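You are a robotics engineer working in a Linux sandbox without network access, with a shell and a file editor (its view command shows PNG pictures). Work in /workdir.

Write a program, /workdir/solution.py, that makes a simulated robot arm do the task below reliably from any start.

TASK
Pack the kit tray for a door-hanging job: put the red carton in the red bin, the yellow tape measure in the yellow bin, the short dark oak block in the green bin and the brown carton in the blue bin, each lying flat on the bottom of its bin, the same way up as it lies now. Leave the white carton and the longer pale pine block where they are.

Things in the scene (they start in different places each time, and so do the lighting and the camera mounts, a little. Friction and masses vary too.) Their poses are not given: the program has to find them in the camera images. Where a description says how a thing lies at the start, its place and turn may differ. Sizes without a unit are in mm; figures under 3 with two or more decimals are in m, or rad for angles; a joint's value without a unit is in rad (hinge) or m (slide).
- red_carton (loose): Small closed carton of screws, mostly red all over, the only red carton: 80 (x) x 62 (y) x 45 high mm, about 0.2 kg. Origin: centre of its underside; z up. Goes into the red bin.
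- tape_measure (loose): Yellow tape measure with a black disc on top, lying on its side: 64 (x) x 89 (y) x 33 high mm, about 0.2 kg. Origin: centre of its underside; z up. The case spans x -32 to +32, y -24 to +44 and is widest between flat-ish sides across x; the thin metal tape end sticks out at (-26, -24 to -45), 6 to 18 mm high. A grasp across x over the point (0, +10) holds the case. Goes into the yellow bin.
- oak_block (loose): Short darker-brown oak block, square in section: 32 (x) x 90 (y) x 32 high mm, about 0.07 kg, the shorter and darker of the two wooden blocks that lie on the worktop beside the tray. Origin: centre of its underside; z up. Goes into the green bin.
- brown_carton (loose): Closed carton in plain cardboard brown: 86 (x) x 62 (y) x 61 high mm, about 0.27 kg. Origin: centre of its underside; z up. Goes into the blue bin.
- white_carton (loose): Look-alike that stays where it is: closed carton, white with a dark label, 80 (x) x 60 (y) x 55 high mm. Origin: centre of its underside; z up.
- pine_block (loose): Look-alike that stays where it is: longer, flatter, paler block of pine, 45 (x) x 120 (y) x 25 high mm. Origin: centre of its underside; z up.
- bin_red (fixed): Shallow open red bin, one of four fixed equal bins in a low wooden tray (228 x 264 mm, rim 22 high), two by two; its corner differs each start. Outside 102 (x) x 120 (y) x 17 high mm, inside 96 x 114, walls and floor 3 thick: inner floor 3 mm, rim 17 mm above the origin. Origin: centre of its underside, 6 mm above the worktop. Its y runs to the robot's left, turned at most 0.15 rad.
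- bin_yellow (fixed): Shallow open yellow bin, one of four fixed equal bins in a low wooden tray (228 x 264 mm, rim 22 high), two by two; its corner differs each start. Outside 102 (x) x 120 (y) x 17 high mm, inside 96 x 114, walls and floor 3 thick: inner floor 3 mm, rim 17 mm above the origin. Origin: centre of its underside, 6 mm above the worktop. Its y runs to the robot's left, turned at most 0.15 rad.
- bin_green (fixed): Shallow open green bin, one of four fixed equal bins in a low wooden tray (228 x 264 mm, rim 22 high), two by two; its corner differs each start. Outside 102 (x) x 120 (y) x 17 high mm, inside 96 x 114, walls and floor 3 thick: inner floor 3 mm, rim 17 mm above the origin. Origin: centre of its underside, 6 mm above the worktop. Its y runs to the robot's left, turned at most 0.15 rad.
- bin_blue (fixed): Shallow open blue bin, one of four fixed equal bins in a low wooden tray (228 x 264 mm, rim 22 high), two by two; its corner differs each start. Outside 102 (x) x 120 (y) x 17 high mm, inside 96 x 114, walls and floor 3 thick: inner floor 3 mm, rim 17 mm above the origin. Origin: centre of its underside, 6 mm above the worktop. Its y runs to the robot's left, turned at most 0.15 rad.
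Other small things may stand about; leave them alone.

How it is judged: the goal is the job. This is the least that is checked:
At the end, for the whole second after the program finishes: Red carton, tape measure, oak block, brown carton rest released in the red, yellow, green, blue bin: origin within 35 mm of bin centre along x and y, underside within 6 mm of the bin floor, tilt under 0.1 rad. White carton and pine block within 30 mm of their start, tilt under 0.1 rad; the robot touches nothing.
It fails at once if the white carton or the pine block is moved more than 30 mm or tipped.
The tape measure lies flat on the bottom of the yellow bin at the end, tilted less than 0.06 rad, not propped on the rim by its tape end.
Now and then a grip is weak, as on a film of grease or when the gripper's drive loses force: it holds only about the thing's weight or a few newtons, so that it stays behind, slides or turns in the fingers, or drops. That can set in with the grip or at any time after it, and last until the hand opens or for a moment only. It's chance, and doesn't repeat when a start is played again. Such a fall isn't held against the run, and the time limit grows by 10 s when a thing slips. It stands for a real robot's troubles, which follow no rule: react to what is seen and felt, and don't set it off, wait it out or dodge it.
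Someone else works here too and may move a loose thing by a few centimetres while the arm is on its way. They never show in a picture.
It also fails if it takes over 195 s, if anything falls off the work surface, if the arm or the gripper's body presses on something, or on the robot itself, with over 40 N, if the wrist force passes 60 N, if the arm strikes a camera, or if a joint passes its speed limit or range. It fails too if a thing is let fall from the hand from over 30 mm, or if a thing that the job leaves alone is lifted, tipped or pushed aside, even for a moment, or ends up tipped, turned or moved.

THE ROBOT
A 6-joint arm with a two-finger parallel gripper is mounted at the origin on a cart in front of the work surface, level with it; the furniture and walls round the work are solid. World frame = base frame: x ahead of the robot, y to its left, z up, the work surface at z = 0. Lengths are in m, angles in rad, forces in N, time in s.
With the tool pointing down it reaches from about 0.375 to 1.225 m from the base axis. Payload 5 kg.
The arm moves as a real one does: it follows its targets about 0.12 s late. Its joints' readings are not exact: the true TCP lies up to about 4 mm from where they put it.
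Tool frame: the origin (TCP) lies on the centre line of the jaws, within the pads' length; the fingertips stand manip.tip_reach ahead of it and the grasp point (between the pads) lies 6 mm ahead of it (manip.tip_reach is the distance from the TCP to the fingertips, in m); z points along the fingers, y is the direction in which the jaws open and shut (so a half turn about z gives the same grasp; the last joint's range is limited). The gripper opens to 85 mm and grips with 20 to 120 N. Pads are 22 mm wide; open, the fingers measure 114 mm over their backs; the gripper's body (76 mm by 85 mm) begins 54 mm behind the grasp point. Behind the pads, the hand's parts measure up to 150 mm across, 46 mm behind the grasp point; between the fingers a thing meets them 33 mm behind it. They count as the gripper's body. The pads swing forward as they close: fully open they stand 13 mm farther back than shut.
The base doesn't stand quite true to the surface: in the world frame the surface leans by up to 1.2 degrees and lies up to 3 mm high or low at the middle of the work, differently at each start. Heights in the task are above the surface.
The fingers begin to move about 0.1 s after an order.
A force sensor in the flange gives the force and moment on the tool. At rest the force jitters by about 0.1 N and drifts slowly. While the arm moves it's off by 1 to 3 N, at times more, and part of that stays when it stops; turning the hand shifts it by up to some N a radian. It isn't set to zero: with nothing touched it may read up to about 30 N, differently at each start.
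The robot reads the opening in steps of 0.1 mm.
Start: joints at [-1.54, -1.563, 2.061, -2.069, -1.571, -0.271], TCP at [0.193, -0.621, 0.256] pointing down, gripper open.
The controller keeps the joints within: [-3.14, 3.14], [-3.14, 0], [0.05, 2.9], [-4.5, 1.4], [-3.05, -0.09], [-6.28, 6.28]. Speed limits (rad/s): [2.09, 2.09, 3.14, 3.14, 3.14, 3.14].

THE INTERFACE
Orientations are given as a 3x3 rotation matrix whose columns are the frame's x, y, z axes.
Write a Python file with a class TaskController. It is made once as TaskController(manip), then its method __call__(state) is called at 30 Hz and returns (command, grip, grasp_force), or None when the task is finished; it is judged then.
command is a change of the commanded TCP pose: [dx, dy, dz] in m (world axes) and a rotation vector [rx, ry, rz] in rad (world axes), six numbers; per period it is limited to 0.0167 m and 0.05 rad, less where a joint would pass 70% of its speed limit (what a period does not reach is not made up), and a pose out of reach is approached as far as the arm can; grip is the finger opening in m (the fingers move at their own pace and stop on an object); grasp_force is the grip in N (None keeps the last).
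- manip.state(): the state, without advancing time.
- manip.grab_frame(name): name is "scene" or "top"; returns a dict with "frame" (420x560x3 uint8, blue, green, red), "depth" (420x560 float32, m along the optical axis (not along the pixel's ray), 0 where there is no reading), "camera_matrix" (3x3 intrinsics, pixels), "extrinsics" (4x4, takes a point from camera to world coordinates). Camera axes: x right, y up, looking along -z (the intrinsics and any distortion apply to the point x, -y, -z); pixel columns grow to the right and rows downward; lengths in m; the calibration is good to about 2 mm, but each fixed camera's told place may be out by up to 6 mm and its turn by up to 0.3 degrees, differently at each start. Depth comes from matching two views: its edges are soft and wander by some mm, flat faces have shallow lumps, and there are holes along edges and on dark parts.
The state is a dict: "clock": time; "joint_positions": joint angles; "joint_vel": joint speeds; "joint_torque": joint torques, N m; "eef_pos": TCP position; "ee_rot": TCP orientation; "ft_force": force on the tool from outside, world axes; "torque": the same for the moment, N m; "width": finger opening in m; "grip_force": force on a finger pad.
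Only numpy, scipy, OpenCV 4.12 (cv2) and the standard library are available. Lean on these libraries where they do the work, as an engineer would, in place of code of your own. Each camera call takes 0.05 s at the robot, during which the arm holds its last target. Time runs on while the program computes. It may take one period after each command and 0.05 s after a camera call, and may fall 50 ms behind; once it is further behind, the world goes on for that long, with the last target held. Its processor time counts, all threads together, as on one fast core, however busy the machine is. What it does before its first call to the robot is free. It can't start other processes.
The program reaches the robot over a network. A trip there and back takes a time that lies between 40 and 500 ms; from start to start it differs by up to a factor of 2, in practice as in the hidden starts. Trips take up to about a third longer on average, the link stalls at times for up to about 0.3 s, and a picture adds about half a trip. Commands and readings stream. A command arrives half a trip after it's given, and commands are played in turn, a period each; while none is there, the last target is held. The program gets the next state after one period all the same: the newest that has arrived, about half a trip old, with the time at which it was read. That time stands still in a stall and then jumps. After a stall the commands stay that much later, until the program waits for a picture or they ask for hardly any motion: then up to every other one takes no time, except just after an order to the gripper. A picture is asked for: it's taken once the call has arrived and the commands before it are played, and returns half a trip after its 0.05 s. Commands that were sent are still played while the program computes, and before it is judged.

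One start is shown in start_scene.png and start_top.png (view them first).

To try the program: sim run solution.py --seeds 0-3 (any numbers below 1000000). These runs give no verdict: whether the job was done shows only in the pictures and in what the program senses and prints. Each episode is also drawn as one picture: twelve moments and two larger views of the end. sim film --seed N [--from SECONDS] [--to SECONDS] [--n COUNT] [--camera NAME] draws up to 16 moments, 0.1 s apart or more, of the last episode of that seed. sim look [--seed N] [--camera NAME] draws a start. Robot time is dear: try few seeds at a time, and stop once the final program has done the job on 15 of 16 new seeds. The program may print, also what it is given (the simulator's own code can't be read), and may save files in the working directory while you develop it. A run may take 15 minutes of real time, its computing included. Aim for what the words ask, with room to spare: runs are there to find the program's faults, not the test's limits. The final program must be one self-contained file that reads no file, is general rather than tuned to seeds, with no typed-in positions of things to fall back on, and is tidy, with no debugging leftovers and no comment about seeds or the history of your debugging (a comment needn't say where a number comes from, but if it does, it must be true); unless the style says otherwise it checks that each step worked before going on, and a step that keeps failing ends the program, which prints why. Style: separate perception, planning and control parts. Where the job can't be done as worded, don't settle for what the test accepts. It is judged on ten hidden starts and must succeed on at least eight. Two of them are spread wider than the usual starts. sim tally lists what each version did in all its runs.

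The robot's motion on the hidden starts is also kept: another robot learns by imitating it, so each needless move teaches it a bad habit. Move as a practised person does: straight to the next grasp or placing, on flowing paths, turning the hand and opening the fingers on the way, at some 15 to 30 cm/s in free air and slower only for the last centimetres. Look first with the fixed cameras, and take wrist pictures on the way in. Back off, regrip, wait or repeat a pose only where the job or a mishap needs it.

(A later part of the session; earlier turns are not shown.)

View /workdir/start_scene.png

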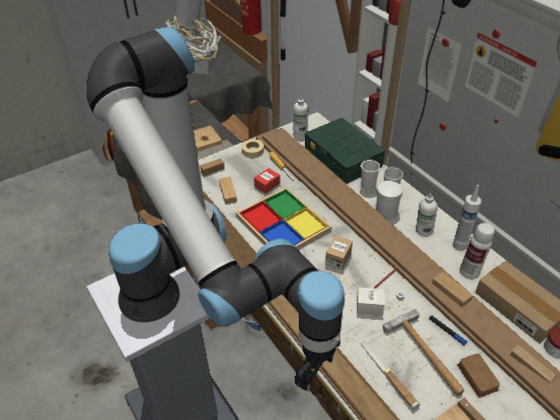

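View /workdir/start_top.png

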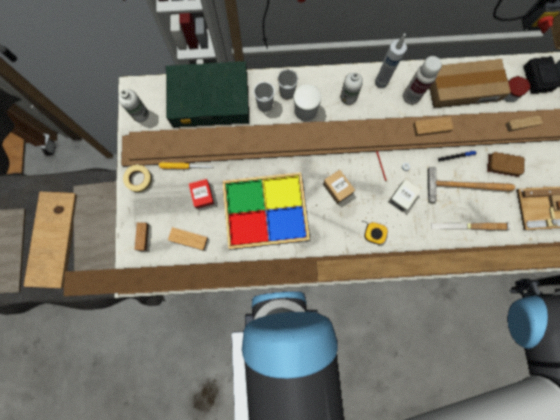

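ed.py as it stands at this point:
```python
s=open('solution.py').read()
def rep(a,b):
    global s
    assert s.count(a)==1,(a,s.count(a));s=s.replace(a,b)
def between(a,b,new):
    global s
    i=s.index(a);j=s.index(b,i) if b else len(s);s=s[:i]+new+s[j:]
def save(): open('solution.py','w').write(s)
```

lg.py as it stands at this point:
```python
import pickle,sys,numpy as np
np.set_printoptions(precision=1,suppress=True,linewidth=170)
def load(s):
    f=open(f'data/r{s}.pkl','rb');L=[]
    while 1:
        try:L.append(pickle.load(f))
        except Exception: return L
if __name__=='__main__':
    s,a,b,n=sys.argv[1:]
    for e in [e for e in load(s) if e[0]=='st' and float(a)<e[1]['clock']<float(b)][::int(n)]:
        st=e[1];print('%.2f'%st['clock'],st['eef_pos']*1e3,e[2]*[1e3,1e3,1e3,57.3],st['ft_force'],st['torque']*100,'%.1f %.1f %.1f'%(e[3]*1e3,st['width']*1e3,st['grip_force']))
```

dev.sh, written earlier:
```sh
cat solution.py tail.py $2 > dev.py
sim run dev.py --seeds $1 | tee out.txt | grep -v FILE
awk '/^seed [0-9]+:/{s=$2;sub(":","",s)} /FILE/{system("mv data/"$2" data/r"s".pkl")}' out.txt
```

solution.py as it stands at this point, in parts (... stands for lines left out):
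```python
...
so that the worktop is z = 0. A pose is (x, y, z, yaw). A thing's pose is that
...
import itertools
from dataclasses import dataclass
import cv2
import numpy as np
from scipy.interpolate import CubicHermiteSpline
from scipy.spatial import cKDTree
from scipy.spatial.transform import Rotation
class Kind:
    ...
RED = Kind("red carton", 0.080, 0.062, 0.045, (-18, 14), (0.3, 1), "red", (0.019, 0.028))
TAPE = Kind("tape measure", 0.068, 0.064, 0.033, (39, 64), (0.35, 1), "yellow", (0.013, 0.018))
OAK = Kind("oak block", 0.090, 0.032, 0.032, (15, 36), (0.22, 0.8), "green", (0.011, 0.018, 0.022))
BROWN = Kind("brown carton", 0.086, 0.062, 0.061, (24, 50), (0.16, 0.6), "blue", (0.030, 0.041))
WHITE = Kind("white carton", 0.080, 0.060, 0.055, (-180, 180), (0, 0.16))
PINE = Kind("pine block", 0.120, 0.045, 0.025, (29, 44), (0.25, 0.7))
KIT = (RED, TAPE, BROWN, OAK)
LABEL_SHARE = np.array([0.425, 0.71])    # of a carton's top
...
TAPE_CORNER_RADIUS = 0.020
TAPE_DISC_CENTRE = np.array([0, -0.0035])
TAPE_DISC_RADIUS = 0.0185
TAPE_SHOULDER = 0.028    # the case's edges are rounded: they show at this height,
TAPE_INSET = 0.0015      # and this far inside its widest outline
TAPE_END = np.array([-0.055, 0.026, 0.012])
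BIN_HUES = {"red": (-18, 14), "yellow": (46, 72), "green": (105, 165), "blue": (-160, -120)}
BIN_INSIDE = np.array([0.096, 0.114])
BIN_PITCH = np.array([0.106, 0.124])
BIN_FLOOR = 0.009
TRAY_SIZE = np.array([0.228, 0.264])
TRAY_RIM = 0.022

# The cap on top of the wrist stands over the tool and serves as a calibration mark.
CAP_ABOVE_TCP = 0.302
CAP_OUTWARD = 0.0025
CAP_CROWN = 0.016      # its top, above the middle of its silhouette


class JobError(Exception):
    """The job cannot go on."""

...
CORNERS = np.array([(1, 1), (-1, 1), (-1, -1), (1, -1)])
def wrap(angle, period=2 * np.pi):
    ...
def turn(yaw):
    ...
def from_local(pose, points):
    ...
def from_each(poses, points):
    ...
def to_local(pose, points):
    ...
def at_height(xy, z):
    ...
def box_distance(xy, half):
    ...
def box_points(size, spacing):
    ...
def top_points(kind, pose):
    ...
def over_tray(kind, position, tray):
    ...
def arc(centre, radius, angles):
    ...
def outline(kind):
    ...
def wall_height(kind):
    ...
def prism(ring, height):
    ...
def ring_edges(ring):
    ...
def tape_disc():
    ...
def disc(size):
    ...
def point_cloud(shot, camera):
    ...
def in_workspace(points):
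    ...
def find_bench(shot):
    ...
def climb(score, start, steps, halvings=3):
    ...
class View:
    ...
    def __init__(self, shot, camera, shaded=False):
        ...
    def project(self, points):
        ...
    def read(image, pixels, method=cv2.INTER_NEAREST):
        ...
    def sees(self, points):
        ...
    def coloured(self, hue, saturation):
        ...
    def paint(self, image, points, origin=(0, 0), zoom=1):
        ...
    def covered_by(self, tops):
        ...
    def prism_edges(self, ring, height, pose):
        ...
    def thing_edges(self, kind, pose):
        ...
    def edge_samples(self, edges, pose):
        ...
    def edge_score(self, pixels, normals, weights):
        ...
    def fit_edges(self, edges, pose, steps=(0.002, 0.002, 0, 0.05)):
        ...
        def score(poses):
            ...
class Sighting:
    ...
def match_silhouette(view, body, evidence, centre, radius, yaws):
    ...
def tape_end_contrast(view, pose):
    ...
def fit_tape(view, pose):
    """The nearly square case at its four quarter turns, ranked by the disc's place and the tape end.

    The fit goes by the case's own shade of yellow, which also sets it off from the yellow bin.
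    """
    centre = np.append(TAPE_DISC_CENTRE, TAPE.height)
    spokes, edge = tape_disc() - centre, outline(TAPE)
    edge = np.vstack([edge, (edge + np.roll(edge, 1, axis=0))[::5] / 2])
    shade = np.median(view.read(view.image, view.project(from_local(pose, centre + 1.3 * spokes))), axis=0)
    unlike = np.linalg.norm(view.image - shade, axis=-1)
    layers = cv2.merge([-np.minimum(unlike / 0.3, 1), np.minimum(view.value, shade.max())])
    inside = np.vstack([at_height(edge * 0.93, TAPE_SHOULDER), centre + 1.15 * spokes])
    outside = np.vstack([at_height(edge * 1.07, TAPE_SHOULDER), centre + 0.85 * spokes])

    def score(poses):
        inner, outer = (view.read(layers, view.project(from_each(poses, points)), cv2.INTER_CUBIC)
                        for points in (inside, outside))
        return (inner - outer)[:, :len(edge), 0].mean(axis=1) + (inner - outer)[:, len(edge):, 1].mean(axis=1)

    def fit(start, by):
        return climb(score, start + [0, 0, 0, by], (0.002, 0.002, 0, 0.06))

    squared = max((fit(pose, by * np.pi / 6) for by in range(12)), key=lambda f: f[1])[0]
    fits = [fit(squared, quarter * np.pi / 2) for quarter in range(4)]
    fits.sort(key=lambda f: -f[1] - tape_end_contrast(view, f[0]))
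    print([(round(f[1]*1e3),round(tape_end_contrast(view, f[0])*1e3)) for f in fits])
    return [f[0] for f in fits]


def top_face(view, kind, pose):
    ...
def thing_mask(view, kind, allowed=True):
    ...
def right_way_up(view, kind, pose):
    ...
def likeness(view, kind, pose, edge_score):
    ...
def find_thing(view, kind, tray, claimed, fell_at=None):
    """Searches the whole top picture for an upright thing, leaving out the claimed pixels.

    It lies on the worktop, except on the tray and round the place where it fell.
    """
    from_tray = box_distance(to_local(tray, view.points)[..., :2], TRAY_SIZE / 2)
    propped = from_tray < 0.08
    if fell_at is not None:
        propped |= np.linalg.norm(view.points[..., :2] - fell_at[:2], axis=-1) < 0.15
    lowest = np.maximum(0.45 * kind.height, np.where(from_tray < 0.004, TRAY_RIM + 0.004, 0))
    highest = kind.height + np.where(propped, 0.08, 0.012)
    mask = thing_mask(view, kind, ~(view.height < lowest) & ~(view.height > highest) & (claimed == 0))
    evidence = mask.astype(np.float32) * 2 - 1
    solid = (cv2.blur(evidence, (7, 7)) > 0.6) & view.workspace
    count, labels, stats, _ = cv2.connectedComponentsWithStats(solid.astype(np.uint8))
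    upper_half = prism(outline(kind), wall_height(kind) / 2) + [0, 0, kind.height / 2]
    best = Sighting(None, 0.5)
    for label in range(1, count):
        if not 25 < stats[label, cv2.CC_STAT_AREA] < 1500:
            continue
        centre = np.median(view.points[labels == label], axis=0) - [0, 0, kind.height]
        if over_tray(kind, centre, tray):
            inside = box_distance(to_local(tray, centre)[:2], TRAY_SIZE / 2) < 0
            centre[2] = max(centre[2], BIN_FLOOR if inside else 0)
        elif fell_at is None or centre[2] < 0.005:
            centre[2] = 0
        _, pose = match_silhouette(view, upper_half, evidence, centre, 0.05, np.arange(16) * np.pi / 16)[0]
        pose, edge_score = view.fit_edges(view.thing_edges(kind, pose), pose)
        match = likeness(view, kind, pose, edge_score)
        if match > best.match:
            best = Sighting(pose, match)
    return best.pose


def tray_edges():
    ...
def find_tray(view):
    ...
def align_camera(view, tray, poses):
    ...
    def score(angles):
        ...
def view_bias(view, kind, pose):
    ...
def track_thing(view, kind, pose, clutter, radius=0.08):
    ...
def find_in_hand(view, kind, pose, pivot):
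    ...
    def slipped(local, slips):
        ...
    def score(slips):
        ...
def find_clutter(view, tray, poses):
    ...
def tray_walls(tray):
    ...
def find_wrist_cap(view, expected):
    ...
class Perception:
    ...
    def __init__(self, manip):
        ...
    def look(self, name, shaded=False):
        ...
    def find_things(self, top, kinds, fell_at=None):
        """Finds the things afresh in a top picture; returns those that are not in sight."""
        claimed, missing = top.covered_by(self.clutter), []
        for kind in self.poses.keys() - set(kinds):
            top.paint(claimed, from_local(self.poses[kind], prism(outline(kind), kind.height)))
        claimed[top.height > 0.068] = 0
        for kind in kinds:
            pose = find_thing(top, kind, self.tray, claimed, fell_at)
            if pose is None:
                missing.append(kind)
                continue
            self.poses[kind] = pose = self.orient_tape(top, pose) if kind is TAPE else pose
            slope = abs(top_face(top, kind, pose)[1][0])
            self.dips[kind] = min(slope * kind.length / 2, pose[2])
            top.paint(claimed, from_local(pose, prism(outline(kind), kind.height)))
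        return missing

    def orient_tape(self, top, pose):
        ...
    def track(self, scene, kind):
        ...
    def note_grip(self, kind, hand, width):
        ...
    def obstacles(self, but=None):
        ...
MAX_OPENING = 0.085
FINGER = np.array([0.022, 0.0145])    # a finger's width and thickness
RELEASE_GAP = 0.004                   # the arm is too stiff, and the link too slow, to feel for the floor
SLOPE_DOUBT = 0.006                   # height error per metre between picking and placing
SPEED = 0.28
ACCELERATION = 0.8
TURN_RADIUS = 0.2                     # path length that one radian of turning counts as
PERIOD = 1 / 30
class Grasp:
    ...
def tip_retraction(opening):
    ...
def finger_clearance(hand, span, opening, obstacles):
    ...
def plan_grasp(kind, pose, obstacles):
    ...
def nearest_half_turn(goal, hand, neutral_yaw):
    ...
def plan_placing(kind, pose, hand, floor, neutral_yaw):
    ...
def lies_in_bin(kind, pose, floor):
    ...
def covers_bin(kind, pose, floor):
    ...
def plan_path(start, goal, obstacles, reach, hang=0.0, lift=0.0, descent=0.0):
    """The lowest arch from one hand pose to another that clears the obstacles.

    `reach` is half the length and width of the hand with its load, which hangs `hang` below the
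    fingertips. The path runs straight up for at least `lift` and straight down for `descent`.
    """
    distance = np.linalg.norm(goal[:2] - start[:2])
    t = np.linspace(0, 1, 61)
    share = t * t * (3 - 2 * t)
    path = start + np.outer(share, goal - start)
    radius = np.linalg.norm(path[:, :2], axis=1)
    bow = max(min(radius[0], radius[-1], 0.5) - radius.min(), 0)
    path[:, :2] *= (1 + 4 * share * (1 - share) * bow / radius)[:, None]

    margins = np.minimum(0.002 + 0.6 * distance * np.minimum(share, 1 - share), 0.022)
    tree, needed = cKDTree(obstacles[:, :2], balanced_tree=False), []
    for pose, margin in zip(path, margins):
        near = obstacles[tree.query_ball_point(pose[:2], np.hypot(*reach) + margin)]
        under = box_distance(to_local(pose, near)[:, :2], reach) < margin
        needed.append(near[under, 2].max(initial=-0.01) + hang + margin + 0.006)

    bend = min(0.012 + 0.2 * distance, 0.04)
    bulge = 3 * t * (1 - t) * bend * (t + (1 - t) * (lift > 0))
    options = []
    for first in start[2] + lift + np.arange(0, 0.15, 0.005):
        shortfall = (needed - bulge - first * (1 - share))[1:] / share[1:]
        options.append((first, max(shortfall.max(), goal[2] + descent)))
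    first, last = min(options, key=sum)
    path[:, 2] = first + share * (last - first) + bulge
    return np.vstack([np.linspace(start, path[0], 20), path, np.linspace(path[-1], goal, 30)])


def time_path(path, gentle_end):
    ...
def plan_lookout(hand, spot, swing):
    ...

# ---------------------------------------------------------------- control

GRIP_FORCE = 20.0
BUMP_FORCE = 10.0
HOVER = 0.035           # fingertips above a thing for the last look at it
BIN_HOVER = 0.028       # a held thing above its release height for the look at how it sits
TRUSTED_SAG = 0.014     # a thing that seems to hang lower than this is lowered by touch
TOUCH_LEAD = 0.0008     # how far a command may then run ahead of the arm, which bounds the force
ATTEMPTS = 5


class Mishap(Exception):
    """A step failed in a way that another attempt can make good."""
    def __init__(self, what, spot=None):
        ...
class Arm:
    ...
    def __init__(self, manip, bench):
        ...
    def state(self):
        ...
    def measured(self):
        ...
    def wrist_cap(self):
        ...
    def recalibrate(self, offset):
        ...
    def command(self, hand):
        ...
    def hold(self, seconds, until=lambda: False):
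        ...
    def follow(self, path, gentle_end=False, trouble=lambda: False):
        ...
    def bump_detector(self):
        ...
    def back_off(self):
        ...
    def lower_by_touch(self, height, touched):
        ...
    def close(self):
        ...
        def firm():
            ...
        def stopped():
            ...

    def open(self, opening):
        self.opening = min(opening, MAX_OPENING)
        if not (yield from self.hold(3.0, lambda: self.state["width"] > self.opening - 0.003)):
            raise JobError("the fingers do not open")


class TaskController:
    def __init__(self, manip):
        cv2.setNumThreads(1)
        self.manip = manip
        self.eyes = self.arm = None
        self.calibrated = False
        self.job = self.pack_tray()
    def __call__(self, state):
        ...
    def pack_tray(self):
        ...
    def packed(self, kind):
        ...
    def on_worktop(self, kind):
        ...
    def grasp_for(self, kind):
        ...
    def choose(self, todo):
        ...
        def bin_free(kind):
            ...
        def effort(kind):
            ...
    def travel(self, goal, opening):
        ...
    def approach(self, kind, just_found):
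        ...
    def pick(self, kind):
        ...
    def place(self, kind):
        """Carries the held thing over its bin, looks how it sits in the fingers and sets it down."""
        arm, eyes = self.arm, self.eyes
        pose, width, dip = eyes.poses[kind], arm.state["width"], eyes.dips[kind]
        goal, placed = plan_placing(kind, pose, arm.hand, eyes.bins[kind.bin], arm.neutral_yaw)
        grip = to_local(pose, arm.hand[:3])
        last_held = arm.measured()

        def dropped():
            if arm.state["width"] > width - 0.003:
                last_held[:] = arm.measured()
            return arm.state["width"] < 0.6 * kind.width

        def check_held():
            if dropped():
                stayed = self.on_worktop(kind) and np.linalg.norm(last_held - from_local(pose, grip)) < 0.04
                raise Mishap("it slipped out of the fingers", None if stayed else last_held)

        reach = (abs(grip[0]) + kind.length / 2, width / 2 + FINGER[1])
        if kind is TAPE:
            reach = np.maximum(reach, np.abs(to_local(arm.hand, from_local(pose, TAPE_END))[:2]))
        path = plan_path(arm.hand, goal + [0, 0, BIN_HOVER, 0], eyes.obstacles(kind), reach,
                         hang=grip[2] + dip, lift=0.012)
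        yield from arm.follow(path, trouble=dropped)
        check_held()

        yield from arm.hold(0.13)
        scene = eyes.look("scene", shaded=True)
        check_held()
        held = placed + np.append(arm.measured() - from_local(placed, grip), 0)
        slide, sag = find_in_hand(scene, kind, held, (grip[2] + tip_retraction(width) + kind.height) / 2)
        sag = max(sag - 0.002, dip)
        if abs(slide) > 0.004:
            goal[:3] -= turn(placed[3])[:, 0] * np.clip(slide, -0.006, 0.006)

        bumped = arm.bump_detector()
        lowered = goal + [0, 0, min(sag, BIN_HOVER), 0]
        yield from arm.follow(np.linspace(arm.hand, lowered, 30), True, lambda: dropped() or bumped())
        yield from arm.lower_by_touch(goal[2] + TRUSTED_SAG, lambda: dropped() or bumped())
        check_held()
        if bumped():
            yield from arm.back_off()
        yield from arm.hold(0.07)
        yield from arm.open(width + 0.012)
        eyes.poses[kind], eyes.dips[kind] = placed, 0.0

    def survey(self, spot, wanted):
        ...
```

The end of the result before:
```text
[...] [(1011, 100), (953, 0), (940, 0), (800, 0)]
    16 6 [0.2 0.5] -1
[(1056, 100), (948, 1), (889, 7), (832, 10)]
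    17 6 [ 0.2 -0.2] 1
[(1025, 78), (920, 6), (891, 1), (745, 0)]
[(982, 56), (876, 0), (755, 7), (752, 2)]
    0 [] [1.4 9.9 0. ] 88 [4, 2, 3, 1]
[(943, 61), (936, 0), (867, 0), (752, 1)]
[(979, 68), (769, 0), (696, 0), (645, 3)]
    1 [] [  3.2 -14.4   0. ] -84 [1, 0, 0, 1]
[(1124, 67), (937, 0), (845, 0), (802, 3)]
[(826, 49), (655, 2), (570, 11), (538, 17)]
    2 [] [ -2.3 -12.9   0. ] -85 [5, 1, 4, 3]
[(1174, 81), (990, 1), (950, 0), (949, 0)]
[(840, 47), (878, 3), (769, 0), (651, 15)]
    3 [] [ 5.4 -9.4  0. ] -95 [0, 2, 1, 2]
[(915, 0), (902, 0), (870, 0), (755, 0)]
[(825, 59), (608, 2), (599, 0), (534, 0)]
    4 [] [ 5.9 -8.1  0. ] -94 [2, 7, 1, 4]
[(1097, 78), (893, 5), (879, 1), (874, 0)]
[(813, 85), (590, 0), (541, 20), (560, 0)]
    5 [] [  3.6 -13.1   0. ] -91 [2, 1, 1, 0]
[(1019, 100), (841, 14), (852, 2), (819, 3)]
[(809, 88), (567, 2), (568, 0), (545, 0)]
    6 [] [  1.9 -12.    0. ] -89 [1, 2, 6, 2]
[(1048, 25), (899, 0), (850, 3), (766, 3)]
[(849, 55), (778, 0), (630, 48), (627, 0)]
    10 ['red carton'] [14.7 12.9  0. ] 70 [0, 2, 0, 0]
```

```bash
cd /workdir; python3 - <<'E'
from ed import *
rep("    print([(round(f[1]*1e3),round(tape_end_contrast(view, f[0])*1e3)) for f in fits])\n","")
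rep("-f[1] - tape_end","-f[1] - 2 * tape_end")
rep("min(slope * kind.length / 2, pose[2])","min(slope * kind.length / 2, max(pose[2] - ground_height(pose, self.tray), 0))")
rep('''            inside = box_distance(to_local(tray, centre)[:2], TRAY_SIZE / 2) < 0
            centre[2] = max(centre[2], BIN_FLOOR if inside else 0)''','''            centre[2] = max(centre[2], ground_height(centre, tray))''')
rep("def arc(",'''def ground_height(position, tray):
    return BIN_FLOOR if box_distance(to_local(tray, position[:3])[:2], TRAY_SIZE / 2) < 0 else 0.0


def arc(''')
rep("CAP_OUTWARD = 0.0025","CAP_OUTWARD = 0.002")
rep('''    bend = min(0.012 + 0.2 * distance, 0.04)
    bulge = 3 * t * (1 - t) * bend * (t + (1 - t) * (lift > 0))''','''    bend = min(0.3 * distance, 0.04)
    bulge = 3 * t * (1 - t) * bend * (0.75 * t + (1 - t) * (lift > 0))''')
rep('''        last_held = arm.measured()

        def dropped():
            if arm.state["width"] > width - 0.003:
                last_held[:] = arm.measured()
            return arm.state["width"] < 0.6 * kind.width

        def check_held():
            if dropped():
                stayed = self.on_worktop(kind) and np.linalg.norm(last_held - from_local(pose, grip)) < 0.04
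                raise Mishap("it slipped out of the fingers", None if stayed else last_held)
''','''        watch = GripWatch(arm)

        def check_held():
            if watch.dropped():
                stayed = self.on_worktop(kind) and np.linalg.norm(watch.last_held - watch.picked_at) < 0.04
                raise Mishap("it slipped out of the fingers", None if stayed else watch.last_held)
''')
rep("trouble=dropped","trouble=watch.dropped")
between("        sag = max(sag - 0.002, dip)","        check_held()\n        if bumped",'''        if watch.jolted() or sag > 0.006:
            sag = max(sag, 0) + SAG_DOUBT
            goal[:3] -= turn(placed[3])[:, 0] * np.clip(slide, -0.005, 0.005)
        lowered = goal + [0, 0, np.clip(sag - 0.001, dip, BIN_HOVER), 0]
        bumped = arm.bump_detector()

        def trouble():
            return watch.dropped() or bumped()

        yield from arm.follow(np.linspace(arm.hand, lowered, 30), True, trouble)
        yield from arm.lower_by_touch(goal[2] + TRUSTED_SAG, trouble)
''')
rep("TRUSTED_SAG =","SAG_DOUBT = 0.005       # allowed for on top of the seen sag of a thing that has slipped\nTRUSTED_SAG =")
rep("class TaskController:",'''class GripWatch:
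    """Follows the fingers' readings while they hold a thing."""

    def __init__(self, arm):
        self.arm, self.width = arm, arm.state["width"]
        self.picked_at = self.last_held = arm.measured()
        self.forces = []

    def dropped(self):
        state = self.arm.state
        if state["width"] > self.width - 0.003:
            self.last_held = self.arm.measured()
        if np.linalg.norm(self.arm.measured() - self.picked_at) > 0.005:
            self.forces.append(state["grip_force"])
        return state["width"] < 0.6 * self.width

    def jolted(self):
        """The pad force stays steady in the air unless the thing shifts."""
        return bool(self.forces) and np.ptp(self.forces) > 1.0


class TaskController:''')
save()
open('tail.py','a').write('''_j=GripWatch.jolted
def _jj(s):
    if s.forces and np.ptp(s.forces)>.5:_p('JOLT',np.ptp(s.forces))
    return _j(s)
GripWatch.jolted=_jj
''')
E
sh dev.sh 12-17
```

```text
seed 12: ran (40.02 s, 1.08 s of it while the program computed)
  peaks (forces smoothed over 0.04 s; joint_speed as a share of its limit): {'wrist_N': 7.53, 'joint_speed': 0.43}
  printed:
    4.6 cap [-4.4  3.  -3.8]
    5.3 track tape measure 0.89 [ 1.   1.1  0.  -2.5]
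    5.3 track red carton 0.84 [ 0.9 -0.9  0.   1.1]
    6.9 grip red carton 61.6 22.2
    9.7   inhand [ 0.9 -5.8] 22.3
    13.2 track tape measure 0.87 [ 0.5  1.1  0.  -3.2]
    14.7 grip tape measure 62.6 20.6
    17.7   inhand [-1.5 -3. ] 22.3
    21.2 track brown carton 0.68 [1.1 0.7 0.  0.7]
    21.3 track oak block 0.59 [ 0.5 -0.9  0.   0. ]
    21.3 tight 0.01164795918695967 0.058
    22.8 grip oak block 31.5 20.3
    25.7   inhand [-2.5 -3. ] 20.1
    29.9 track brown carton 0.79 [ 0.1 -0.   0.   1.1]
    31.6 grip brown carton 62.0 22.7
    34.3   inhand [-3.9 -2.1] 22.4
    38.5 packed red carton True [2.6 7.8 0. ] 91
    38.5 packed tape measure True [ 1.5 12.8  0. ] 89
    38.5 packed brown carton True [ 5.1 -0.7  0. ] 89
    38.5 packed oak block True [ 3.1 -0.4  0. ] 90
    The tray is packed.
seed 13: ran (43.1 s, 1.43 s of it while the program computed)
  peaks (forces smoothed over 0.04 s; joint_speed as a share of its limit): {'wrist_N': 7.46, 'joint_speed': 0.4}; upsets: ['red_carton was moved 32 mm at 3.5 s']
  printed:
    4.8 cap [-2.2  3.6  6.3]
    5.3 track red carton 0.74 [-17.  -28.4   0.    0. ]
    7.0 grip red carton 61.6 23.4
    The red carton: it slipped out of the fingers.
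    8.0 packed red carton False [ 159.2 -183.4   -9. ] 87
    9.6 track red carton 0.71 [0.2 2.1 0.  0.4]
    11.1 grip red carton 61.6 23.3
    13.1   inhand [ 0.1 -4.4] 22.8
    17.1 track brown carton 0.61 [-0.4  3.4  0.   1.4]
    17.1 track oak block 0.35 [-2.   7.7  0.   6.1]
    17.1 track tape measure 0.85 [-0.   2.   0.  -1.8]
    18.6 grip tape measure 62.6 20.6
    21.5   inhand [1.4 1. ] 22.3
    25.9 track brown carton 0.62 [0.1 3.4 0.  0. ]
    25.9 track oak block 0.69 [-0.2  1.5  0.   0.4]
    25.9 tight 0.01054405116948639 0.058
    27.4 grip oak block 31.6 20.4
    30.1   inhand [-1.1 -5.6] 20.2
    33.5 track brown carton 0.63 [-0.4  1.9  0.  -0.7]
    35.0 grip brown carton 62.0 23.3
    37.5   inhand [-8.1  0.1] 22.8
    41.6 packed red carton True [-1.5  6.9  0. ] 89
    41.6 packed tape measure True [2.4 9.  0. ] 92
    41.6 packed brown carton True [3.3 4.3 0. ] 91
    41.6 packed oak block True [6.5 2.5 0. ] 87
    The tray is packed.
seed 14: ran (38.64 s, 0.82 s of it while the program computed)
  peaks (forces smoothed over 0.04 s; joint_speed as a share of its limit): {'wrist_N': 8.33, 'joint_speed': 0.46}
  printed:
    4.4 cap [-4.9  9.1  2.7]
    5.0 track brown carton 0.84 [ 0.9 -1.1  0.  -0. ]
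    6.6 grip brown carton 62.0 22.8
    8.8   inhand [ 0.2 -2.1] 22.3
    12.8 track red carton 0.47 [ 1.2  4.2  0.  -1.8]
    12.8 track oak block 0.53 [-0.7  1.8  0.   1.4]
    14.3 grip oak block 31.6 20.4
    16.8   inhand [-2.5 -1.7] 20.1
    20.3 track tape measure 0.70 [-0.2  3.8  0.  -1.8]
    20.3 track red carton 0.82 [1.7 3.7 0.  1.4]
    21.9 grip red carton 61.6 20.6
    24.3   inhand [ 1.1 -2.5] 22.5
    28.2 track tape measure 0.76 [-0.3  3.1  0.   5. ]
    29.8 grip tape measure 62.4 20.5
    33.3   inhand [ 2.4 -2.6] 22.4
    37.2 packed red carton True [-1.1  6.6  0. ] 90
    37.2 packed tape measure True [-0.2 16.8  0.2] 91
    37.2 packed brown carton True [-0.9  3.9  0. ] 91
    37.2 packed oak block True [ 1.  -0.2  0. ] 90
    The tray is packed.
seed 15: ran (40.76 s, 0.8 s of it while the program computed)
  peaks (forces smoothed over 0.04 s; joint_speed as a share of its limit): {'wrist_N': 9.36, 'joint_speed': 0.33}
  printed:
    3.7 cap [-1.2  2.9 -2.7]
    4.3 track brown carton 0.80 [ 0.5 -0.3  0.   1.1]
    5.9 grip brown carton 62.0 21.6
    9.1   inhand [ 0.8 -5.2] 22.7
    12.0 track red carton 0.68 [ 0.3 -1.4  0.   0. ]
    13.5 grip red carton 61.6 21.8
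    16.3   inhand [ 1.2 -0. ] 22.5
    19.8 track oak block 0.66 [ 0.  -0.2  0.  -0.4]
    19.8 track tape measure 0.81 [-0.2  0.8  0.  -7.2]
    21.3 grip tape measure 62.4 20.1
    The tape measure: it slipped out of the fingers.
    22.2 packed tape measure False [-180.   289.8   -9. ] 170
    23.4 track oak block 0.65 [ 0.  -0.2  0.  -0.4]
    23.4 track tape measure 0.80 [-0.2  1.   0.   0. ]
    24.9 grip tape measure 62.4 20.3
    28.2   inhand [1.4 0.7] 22.4
    31.8 track oak block 0.67 [ 0.2 -0.2  0.  -0.7]
    33.3 grip oak block 31.6 20.7
    35.2   inhand [-1.8  3.3] 20.5
    39.3 packed red carton True [-4.  -4.8  0.6] 90
    39.3 packed tape measure True [ 0.7 12.4  0. ] 87
    39.3 packed brown carton True [-4.4  2.3  0. ] 91
    39.3 packed oak block True [2.5 0.4 0. ] 87
    The tray is packed.
seed 16: ran (42.33 s, 1.14 s of it while the program computed)
  peaks (forces smoothed over 0.04 s; joint_speed as a share of its limit): {'wrist_N': 6.46, 'joint_speed': 0.39}; upsets: ['red_carton was moved 20 mm at 12.2 s']
  printed:
    4.7 cap [-5.5 -2.  -0.8]
    5.5 track brown carton 0.58 [0.6 1.6 0.  1.4]
    5.5 track oak block 0.62 [ 2.2  1.3  0.  -0.4]
    5.5 tight 0.009587072420781226 0.064
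    7.2 grip oak block 31.6 20.4
    9.8   inhand [-2.9  0.2] 20.0
    13.8 track tape measure 0.81 [ 0.2 -0.5  0.  -1.1]
    13.8 track red carton 0.72 [20.8 -2.4  0.   0. ]
    13.8 tight 0.00907751940409017 0.083125
    15.6 grip red carton 61.6 21.6
    18.4   inhand [ 1.2 -1.4] 24.3
    18.4 JOLT 2.246301770210266
    22.3 track brown carton 0.50 [0.8 1.2 0.  1.8]
    24.0 grip brown carton 62.0 23.2
    27.4   inhand [-0.6 -0.6] 22.7
    31.6 track tape measure 0.80 [-0.5  0.   0.  -2.5]
    33.2 grip tape measure 63.0 20.7
    36.2   inhand [-2.6 -0.4] 22.3
    40.8 packed red carton True [-0.6 -0.7  0. ] 91
    40.8 packed tape measure True [  5.7 -13.9   0. ] -88
    40.8 packed brown carton True [-0.8  0.7  0. ] 90
    40.8 packed oak block True [ 0.2 -2.4  0. ] 92
    The tray is packed.
seed 17: ran (48.03 s, 1.08 s of it while the program computed)
  peaks (forces smoothed over 0.04 s; joint_speed as a share of its limit): {'wrist_N': 7.64, 'joint_speed': 0.47}
  printed:
    5.0 cap [-8.2  3.2 -1.3]
    5.7 track oak block 0.57 [ 2.5 -0.8  0.  -1.8]
    5.7 track tape measure 0.84 [0.7 1.5 0.  1.1]
    7.5 grip tape measure 62.7 20.9
    10.8   inhand [-1.2 -0.8] 22.3
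    14.6 track red carton 0.79 [ 0.   1.5  0.  -0.4]
    14.6 track brown carton 0.74 [-0.1  0.4  0.   1.1]
    16.3 grip brown carton 62.0 21.2
    19.5   inhand [-0.6 -2.1] 22.7
    23.3 track oak block 0.65 [1.2 0.3 0.  1.4]
    25.0 grip oak block 31.6 20.5
    27.9   inhand [-1.8  2.4] 27.9
    27.9 JOLT 22.19762049615383
    32.3 track red carton 0.82 [0.  1.  0.  0.4]
    34.1 grip red carton 61.6 22.0
    The red carton: it slipped out of the fingers.
    35.3 packed red carton False [-77.9 278.   -9. ] 14
    37.3 track red carton 0.84 [ 1.  -3.2  0.   2.5]
    38.9 grip red carton 61.6 22.5
    42.0   inhand [-1.1 -2.8] 22.4
    46.5 packed red carton True [ 0.4 -1.3  0. ] 90
    46.5 packed tape measure True [ 2.8 12.2  0. ] 86
    46.5 packed brown carton True [0.  0.9 0. ] 90
    46.5 packed oak block True [0.6 2.  0.8] 89
    The tray is packed.
seed 12 drawn, picture: /workdir/pics/film_44_12.png
seed 13 drawn, picture: /workdir/pics/film_44_13.png
seed 14 drawn, picture: /workdir/pics/film_44_14.png
seed 15 drawn, picture: /workdir/pics/film_44_15.png
seed 16 drawn, picture: /workdir/pics/film_44_16.png
seed 17 drawn, picture: /workdir/pics/film_44_17.png
6 run
```

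View /workdir/pics/film_44_17.png

```bash
cd /workdir; python3 lg.py 17 25 29.5 1 | awk '{if($NF!=p)print; p=$NF}'; echo; python3 lg.py 16 15.6 19 1 | awk '{if($NF!=p)print; p=$NF}'; echo; python3 lg.py 17 34.1 37 2
```

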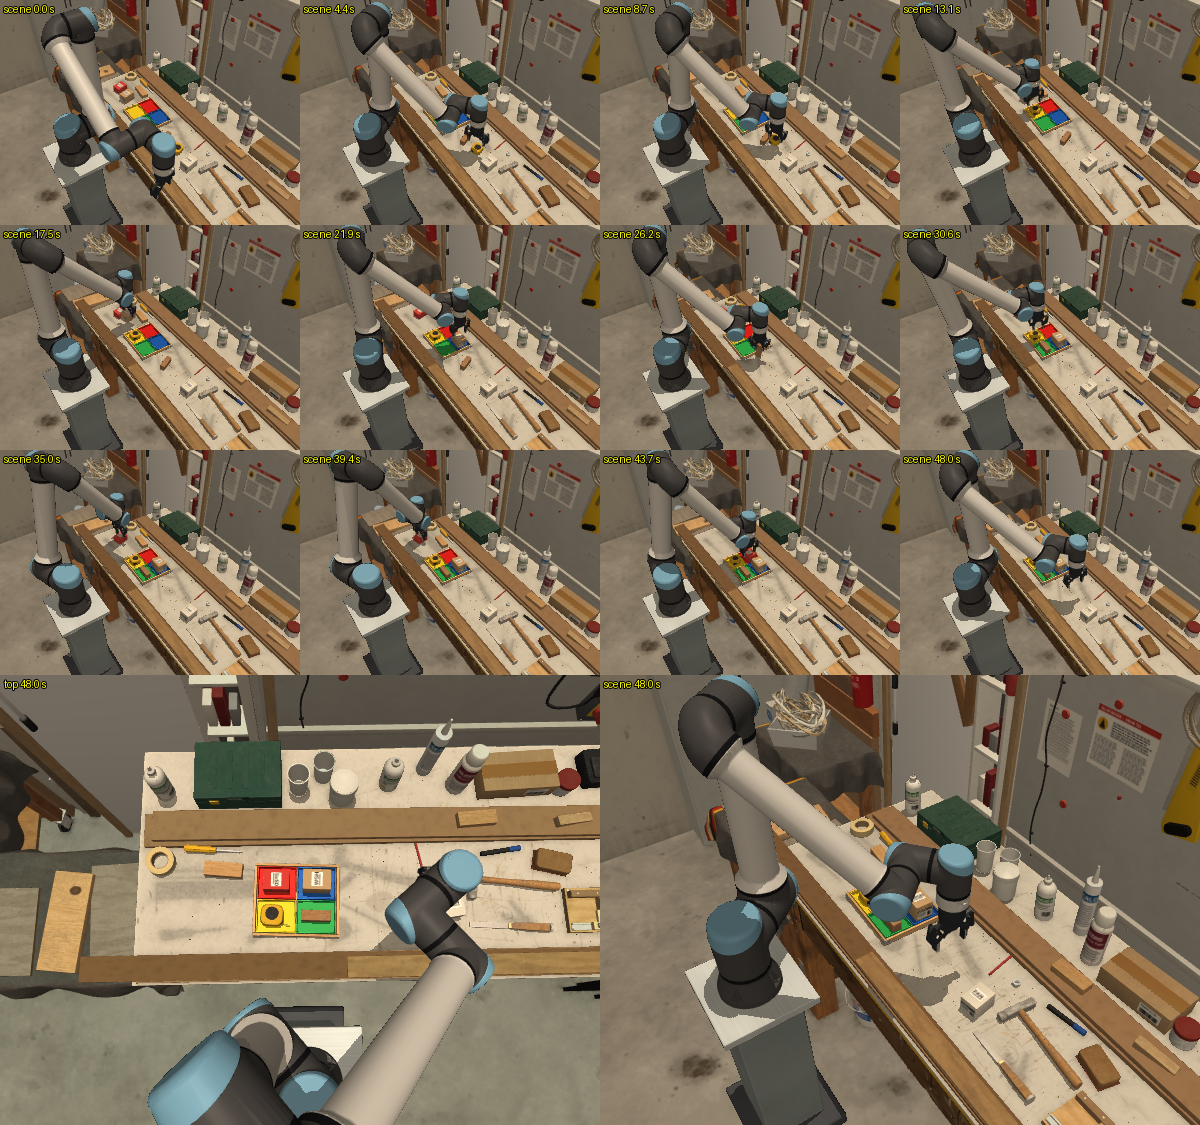

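```text
25.02 [ 515.1 -210.8   32.8] [ 506.9 -206.9   14.1 -155. ] [20.2  1.6 -3.8] [-33.5  72.3 -73.7] 0.0 31.6 20.5
25.52 [ 515.1 -210.8   32.8] [ 496.8 -155.7   81.4 -137. ] [20.4  1.3 -5.3] [-36.1  67.9 -74. ] 0.0 31.6 20.3
25.56 [ 515.  -210.7   32.9] [ 495.8 -150.5   85.4 -135.2] [20.1  1.6 -6.9] [-28.9  76.8 -73.9] 0.0 31.6 20.2
25.68 [ 514.7 -210.7   37.2] [ 492.6 -134.5   96.9 -129.6] [19.8  1.9 -7.5] [-31.1  74.3 -72.4] 0.0 31.6 20.1
25.73 [ 514.7 -210.4   42.7] [ 490.5 -123.8  104.2 -125.8] [20.3  0.4 -7.4] [-40.2  73.3 -72.8] 0.0 31.6 20.2
26.31 [ 500.8 -140.9  119.6] [473.  -35.2 146.8 -94.7] [19.6  2.8 -5.9] [-28.5  64.1 -62.7] 0.0 31.9 9.6
26.34 [ 499.7 -135.6  123.4] [472.4 -32.3 146.4 -93.7] [19.1  1.7 -6.4] [-28.9  64.2 -62.4] 0.0 31.9 6.7
26.38 [ 498.6 -130.3  127.1] [472.  -30.1 145.4 -92.9] [19.5  1.9 -5.8] [-27.4  64.  -60. ] 0.0 31.9 5.9
26.40 [ 497.8 -126.3  129.8] [471.7 -28.8 143.5 -92.5] [18.9  1.3 -7.1] [-28.3  63.3 -59.3] 0.0 31.4 28.1
26.43 [ 496.8 -120.9  133.3] [471.7 -28.5 140.7 -92.4] [18.8  2.5 -6.1] [-29.2  61.  -56.1] 0.0 31.4 27.8
26.68 [488.8 -81.5 156.7] [471.7 -28.5  96.3 -92.4] [19.5  2.6 -6.2] [-24.4  56.6 -45.7] 0.0 31.4 27.9
29.02 [479.6 -30.8  56.1] [471.7 -26.6  30.7 -92.4] [18.5  2.9 -5.6] [-18.5  54.2 -29.3] 43.6 32.8 0.0

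15.63 [535.6 282.3  37.6] [530.  279.9  15.4 -31.6] [ 8.4 -2.  11.8] [-15.    9.   15.5] 0.0 61.6 21.6
16.11 [535.7 282.3  37.6] [534.3 252.2  64.7 -37.4] [ 9.  -1.9 10.9] [-10.8  -0.3  13.3] 0.0 61.6 21.5
16.14 [535.6 282.3  37.7] [535.4 245.1  66.6 -39. ] [10.2 -1.4  6.7] [ -3.4 -27.8  11.2] 0.0 61.6 22.2
16.18 [535.4 282.3  37.9] [536.5 237.8  68.3 -40.5] [ 9.4 -1.4  5.3] [-10.1 -18.8  11.9] 0.0 61.6 22.4
16.66 [538.  267.5  83.2] [553.5 127.9  79.3 -63.7] [ 9.8 -0.7  7. ] [-5.8 -9.5 19.9] 0.0 61.6 22.9
16.69 [538.8 262.   85.7] [554.6 120.6  79.4 -65.2] [ 9.4 -0.6  6.7] [  7.8 -16.   10.3] 0.0 61.6 22.1
16.73 [539.8 255.8  87.9] [555.7 113.2  79.5 -66.8] [ 9.4 -1.9  6.4] [  2.  -12.    9.1] 0.0 61.6 24.3

34.12 [524.4 368.1  45.6] [ 516.2  372.    14.1 -168.8] [19.3  1.1 -2.9] [-31.6  95.8 -74.4] 0.0 61.6 22.0
34.19 [524.4 368.1  45.6] [ 516.2  372.    17.5 -168.8] [19.6  1.1 -3.6] [-28.7  86.2 -77.1] 0.0 61.6 22.3
34.26 [524.3 368.1  45.5] [ 516.2  372.    24.5 -168.8] [20.   1.2 -5.3] [-22.2  72.8 -73.6] 0.0 61.9 5.1
34.30 [524.3 368.1  45.5] [ 516.2  372.    34.1 -168.8] [20.1  1.1 -5.1] [-21.8  73.3 -73.9] 0.0 61.9 4.6
34.38 [524.3 368.1  45.5] [ 516.7  370.1   41.3 -168.2] [19.9  1.3 -5.1] [-23.1  74.2 -73.1] 0.0 61.9 4.4
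34.46 [524.3 368.1  45.5] [ 518.2  363.8   47.4 -166.5] [19.9  1.2 -5.2] [-22.7  74.1 -74.1] 0.0 61.9 4.4
34.52 [524.3 368.1  45.5] [ 520.4  354.4   52.8 -164. ] [19.8  1.4 -5. ] [-22.8  73.8 -73.6] 0.0 61.9 4.4
34.58 [524.3 368.1  45.5] [ 523.2  342.4   57.7 -160.7] [20.1  1.1 -5.2] [-23.1  74.4 -73.4] 0.0 61.9 4.4
34.65 [524.3 368.1  45.5] [ 526.3  329.5   61.9 -157.2] [20.   1.2 -4.8] [-23.2  72.5 -72.7] 0.0 61.9 4.4
34.73 [524.2 368.   45.9] [ 529.3  316.6   65.4 -153.7] [19.7  1.2 -6.6] [-21.9  79.3 -73.3] 0.0 61.9 4.1
34.74 [524.2 368.   46.3] [ 532.4  303.5   68.5 -150.1] [19.8  1.5 -6.5] [-18.4  80.6 -72.1] 0.0 61.9 4.1
34.83 [524.  367.8  51.2] [ 535.5  290.5   71.1 -146.6] [19.3  1.8 -6.7] [-19.   81.7 -73.4] 0.0 61.9 3.5
34.89 [524.  367.8  57.4] [ 538.6  277.4   73.5 -143. ] [19.6  1.4 -6.3] [-13.9  85.4 -73.5] 0.0 61.9 2.9
34.99 [524.6 366.1  69.2] [ 541.7  264.3   75.6 -139.5] [18.8  2.7 -5.6] [  8.4  87.8 -74.5] 0.0 61.8 4.3
35.04 [525.4 363.   74.3] [ 544.8  251.1   77.5 -135.9] [19.6  2.  -4.9] [ -6.9  87.3 -73.8] 0.0 59.6 0.0
35.12 [527.6 353.6  81.6] [ 547.9  238.    79.1 -132.3] [19.8  2.8 -4. ] [-16.2  78.6 -71.8] 0.0 47.2 0.0
35.17 [529.4 345.9  85.5] [ 551.   224.8   80.6 -128.7] [20.4  2.6 -4. ] [-20.6  79.6 -73.7] 0.0 39.4 0.0
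35.24 [532.2 334.   90. ] [ 552.8  217.6   81.3 -126.8] [18.7  0.8 -4.1] [-24.1  76.  -72. ] 0.0 28.9 0.0
35.32 [535.6 319.8  94.2] [ 552.9  216.9   81.4 -126.6] [18.3  1.6 -5.2] [-27.6  74.5 -72.2] 0.0 16.9 0.0
35.38 [538.5 307.2  97.3] [ 552.3  219.3   81.9 -127.2] [19.1  3.4 -5.7] [-31.8  73.8 -72.7] 0.0 6.2 0.0
35.40 [539.2 304.2  98. ] [ 551.2  224.2   82.7 -128.6] [19.9  2.  -5.6] [-28.5  73.  -71.5] 0.0 3.5 0.0
35.47 [542.1 291.7 100.5] [ 549.5  231.5   83.9 -130.5] [20.2  1.5 -4.7] [-26.5  72.1 -71. ] 0.0 0.0 0.0
35.55 [545.9 275.6 103.3] [ 547.2  241.2   85.4 -133.2] [20.1  4.1 -5.5] [-30.4  70.6 -70.4] 0.0 0.0 0.0
35.61 [548.6 264.1 105. ] [ 544.3  253.3   87.2 -136.5] [20.   2.4 -5.9] [-30.2  66.4 -66.9] 85.0 0.0 0.0
35.72 [553.6 242.8 107.8] [ 541.2  266.4   88.9 -140. ] [19.7  2.4 -6.6] [-30.4  64.9 -65.6] 85.0 0.0 0.0
35.79 [557.1 228.3 109.3] [ 538.1  279.4   90.5 -143.6] [19.7  2.4 -6.7] [-42.9  61.8 -63.9] 85.0 0.0 0.0
35.85 [559.2 219.4 110.2] [ 535.   292.5   91.8 -147.1] [18.7  0.4 -5.5] [-54.4  55.8 -60.8] 85.0 0.0 0.0
35.92 [560.3 214.3 110.7] [ 531.9  305.6   92.8 -150.7] [19.4  1.  -5.7] [-50.6  57.6 -60.9] 85.0 0.0 0.0
35.96 [560.5 213.5 110.9] [ 528.9  318.7   93.5 -154.3] [19.8  1.1 -5.9] [-46.5  58.4 -62.3] 85.0 0.0 0.0
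36.03 [559.9 215.6 111.5] [ 525.8  331.8   93.7 -157.8] [19.4  1.3 -6. ] [-40.5  59.1 -61.5] 85.0 0.0 0.0
36.10 [558.8 220.3 112.4] [ 522.7  344.7   93.1 -161.3] [19.4  0.4 -7.5] [-40.8  61.3 -61.8] 85.0 0.0 0.0
36.18 [556.6 229.7 114.1] [ 520.1  355.7   91.7 -164.3] [19.8  0.8 -6. ] [-39.   62.5 -64.2] 85.0 0.0 0.0
36.23 [555.1 235.9 115.1] [ 518.1  364.1   89.2 -166.6] [20.5 -0.1 -5.7] [-39.8  62.2 -62.7] 85.0 0.0 0.0
36.29 [552.4 247.4 117. ] [ 516.8  369.6   85.7 -168.1] [19.4  1.1 -5.7] [-34.   66.1 -66.2] 85.0 0.0 0.0
36.39 [547.9 266.4 119.8] [ 516.3  371.8   81.7 -168.7] [18.8  1.9 -5.3] [-30.4  68.  -67.9] 85.0 13.3 0.0
36.44 [545.7 276.1 121. ] [ 516.2  372.    80.  -168.8] [20.7  1.6 -5.2] [-28.7  70.1 -70.1] 85.0 20.8 0.0
```

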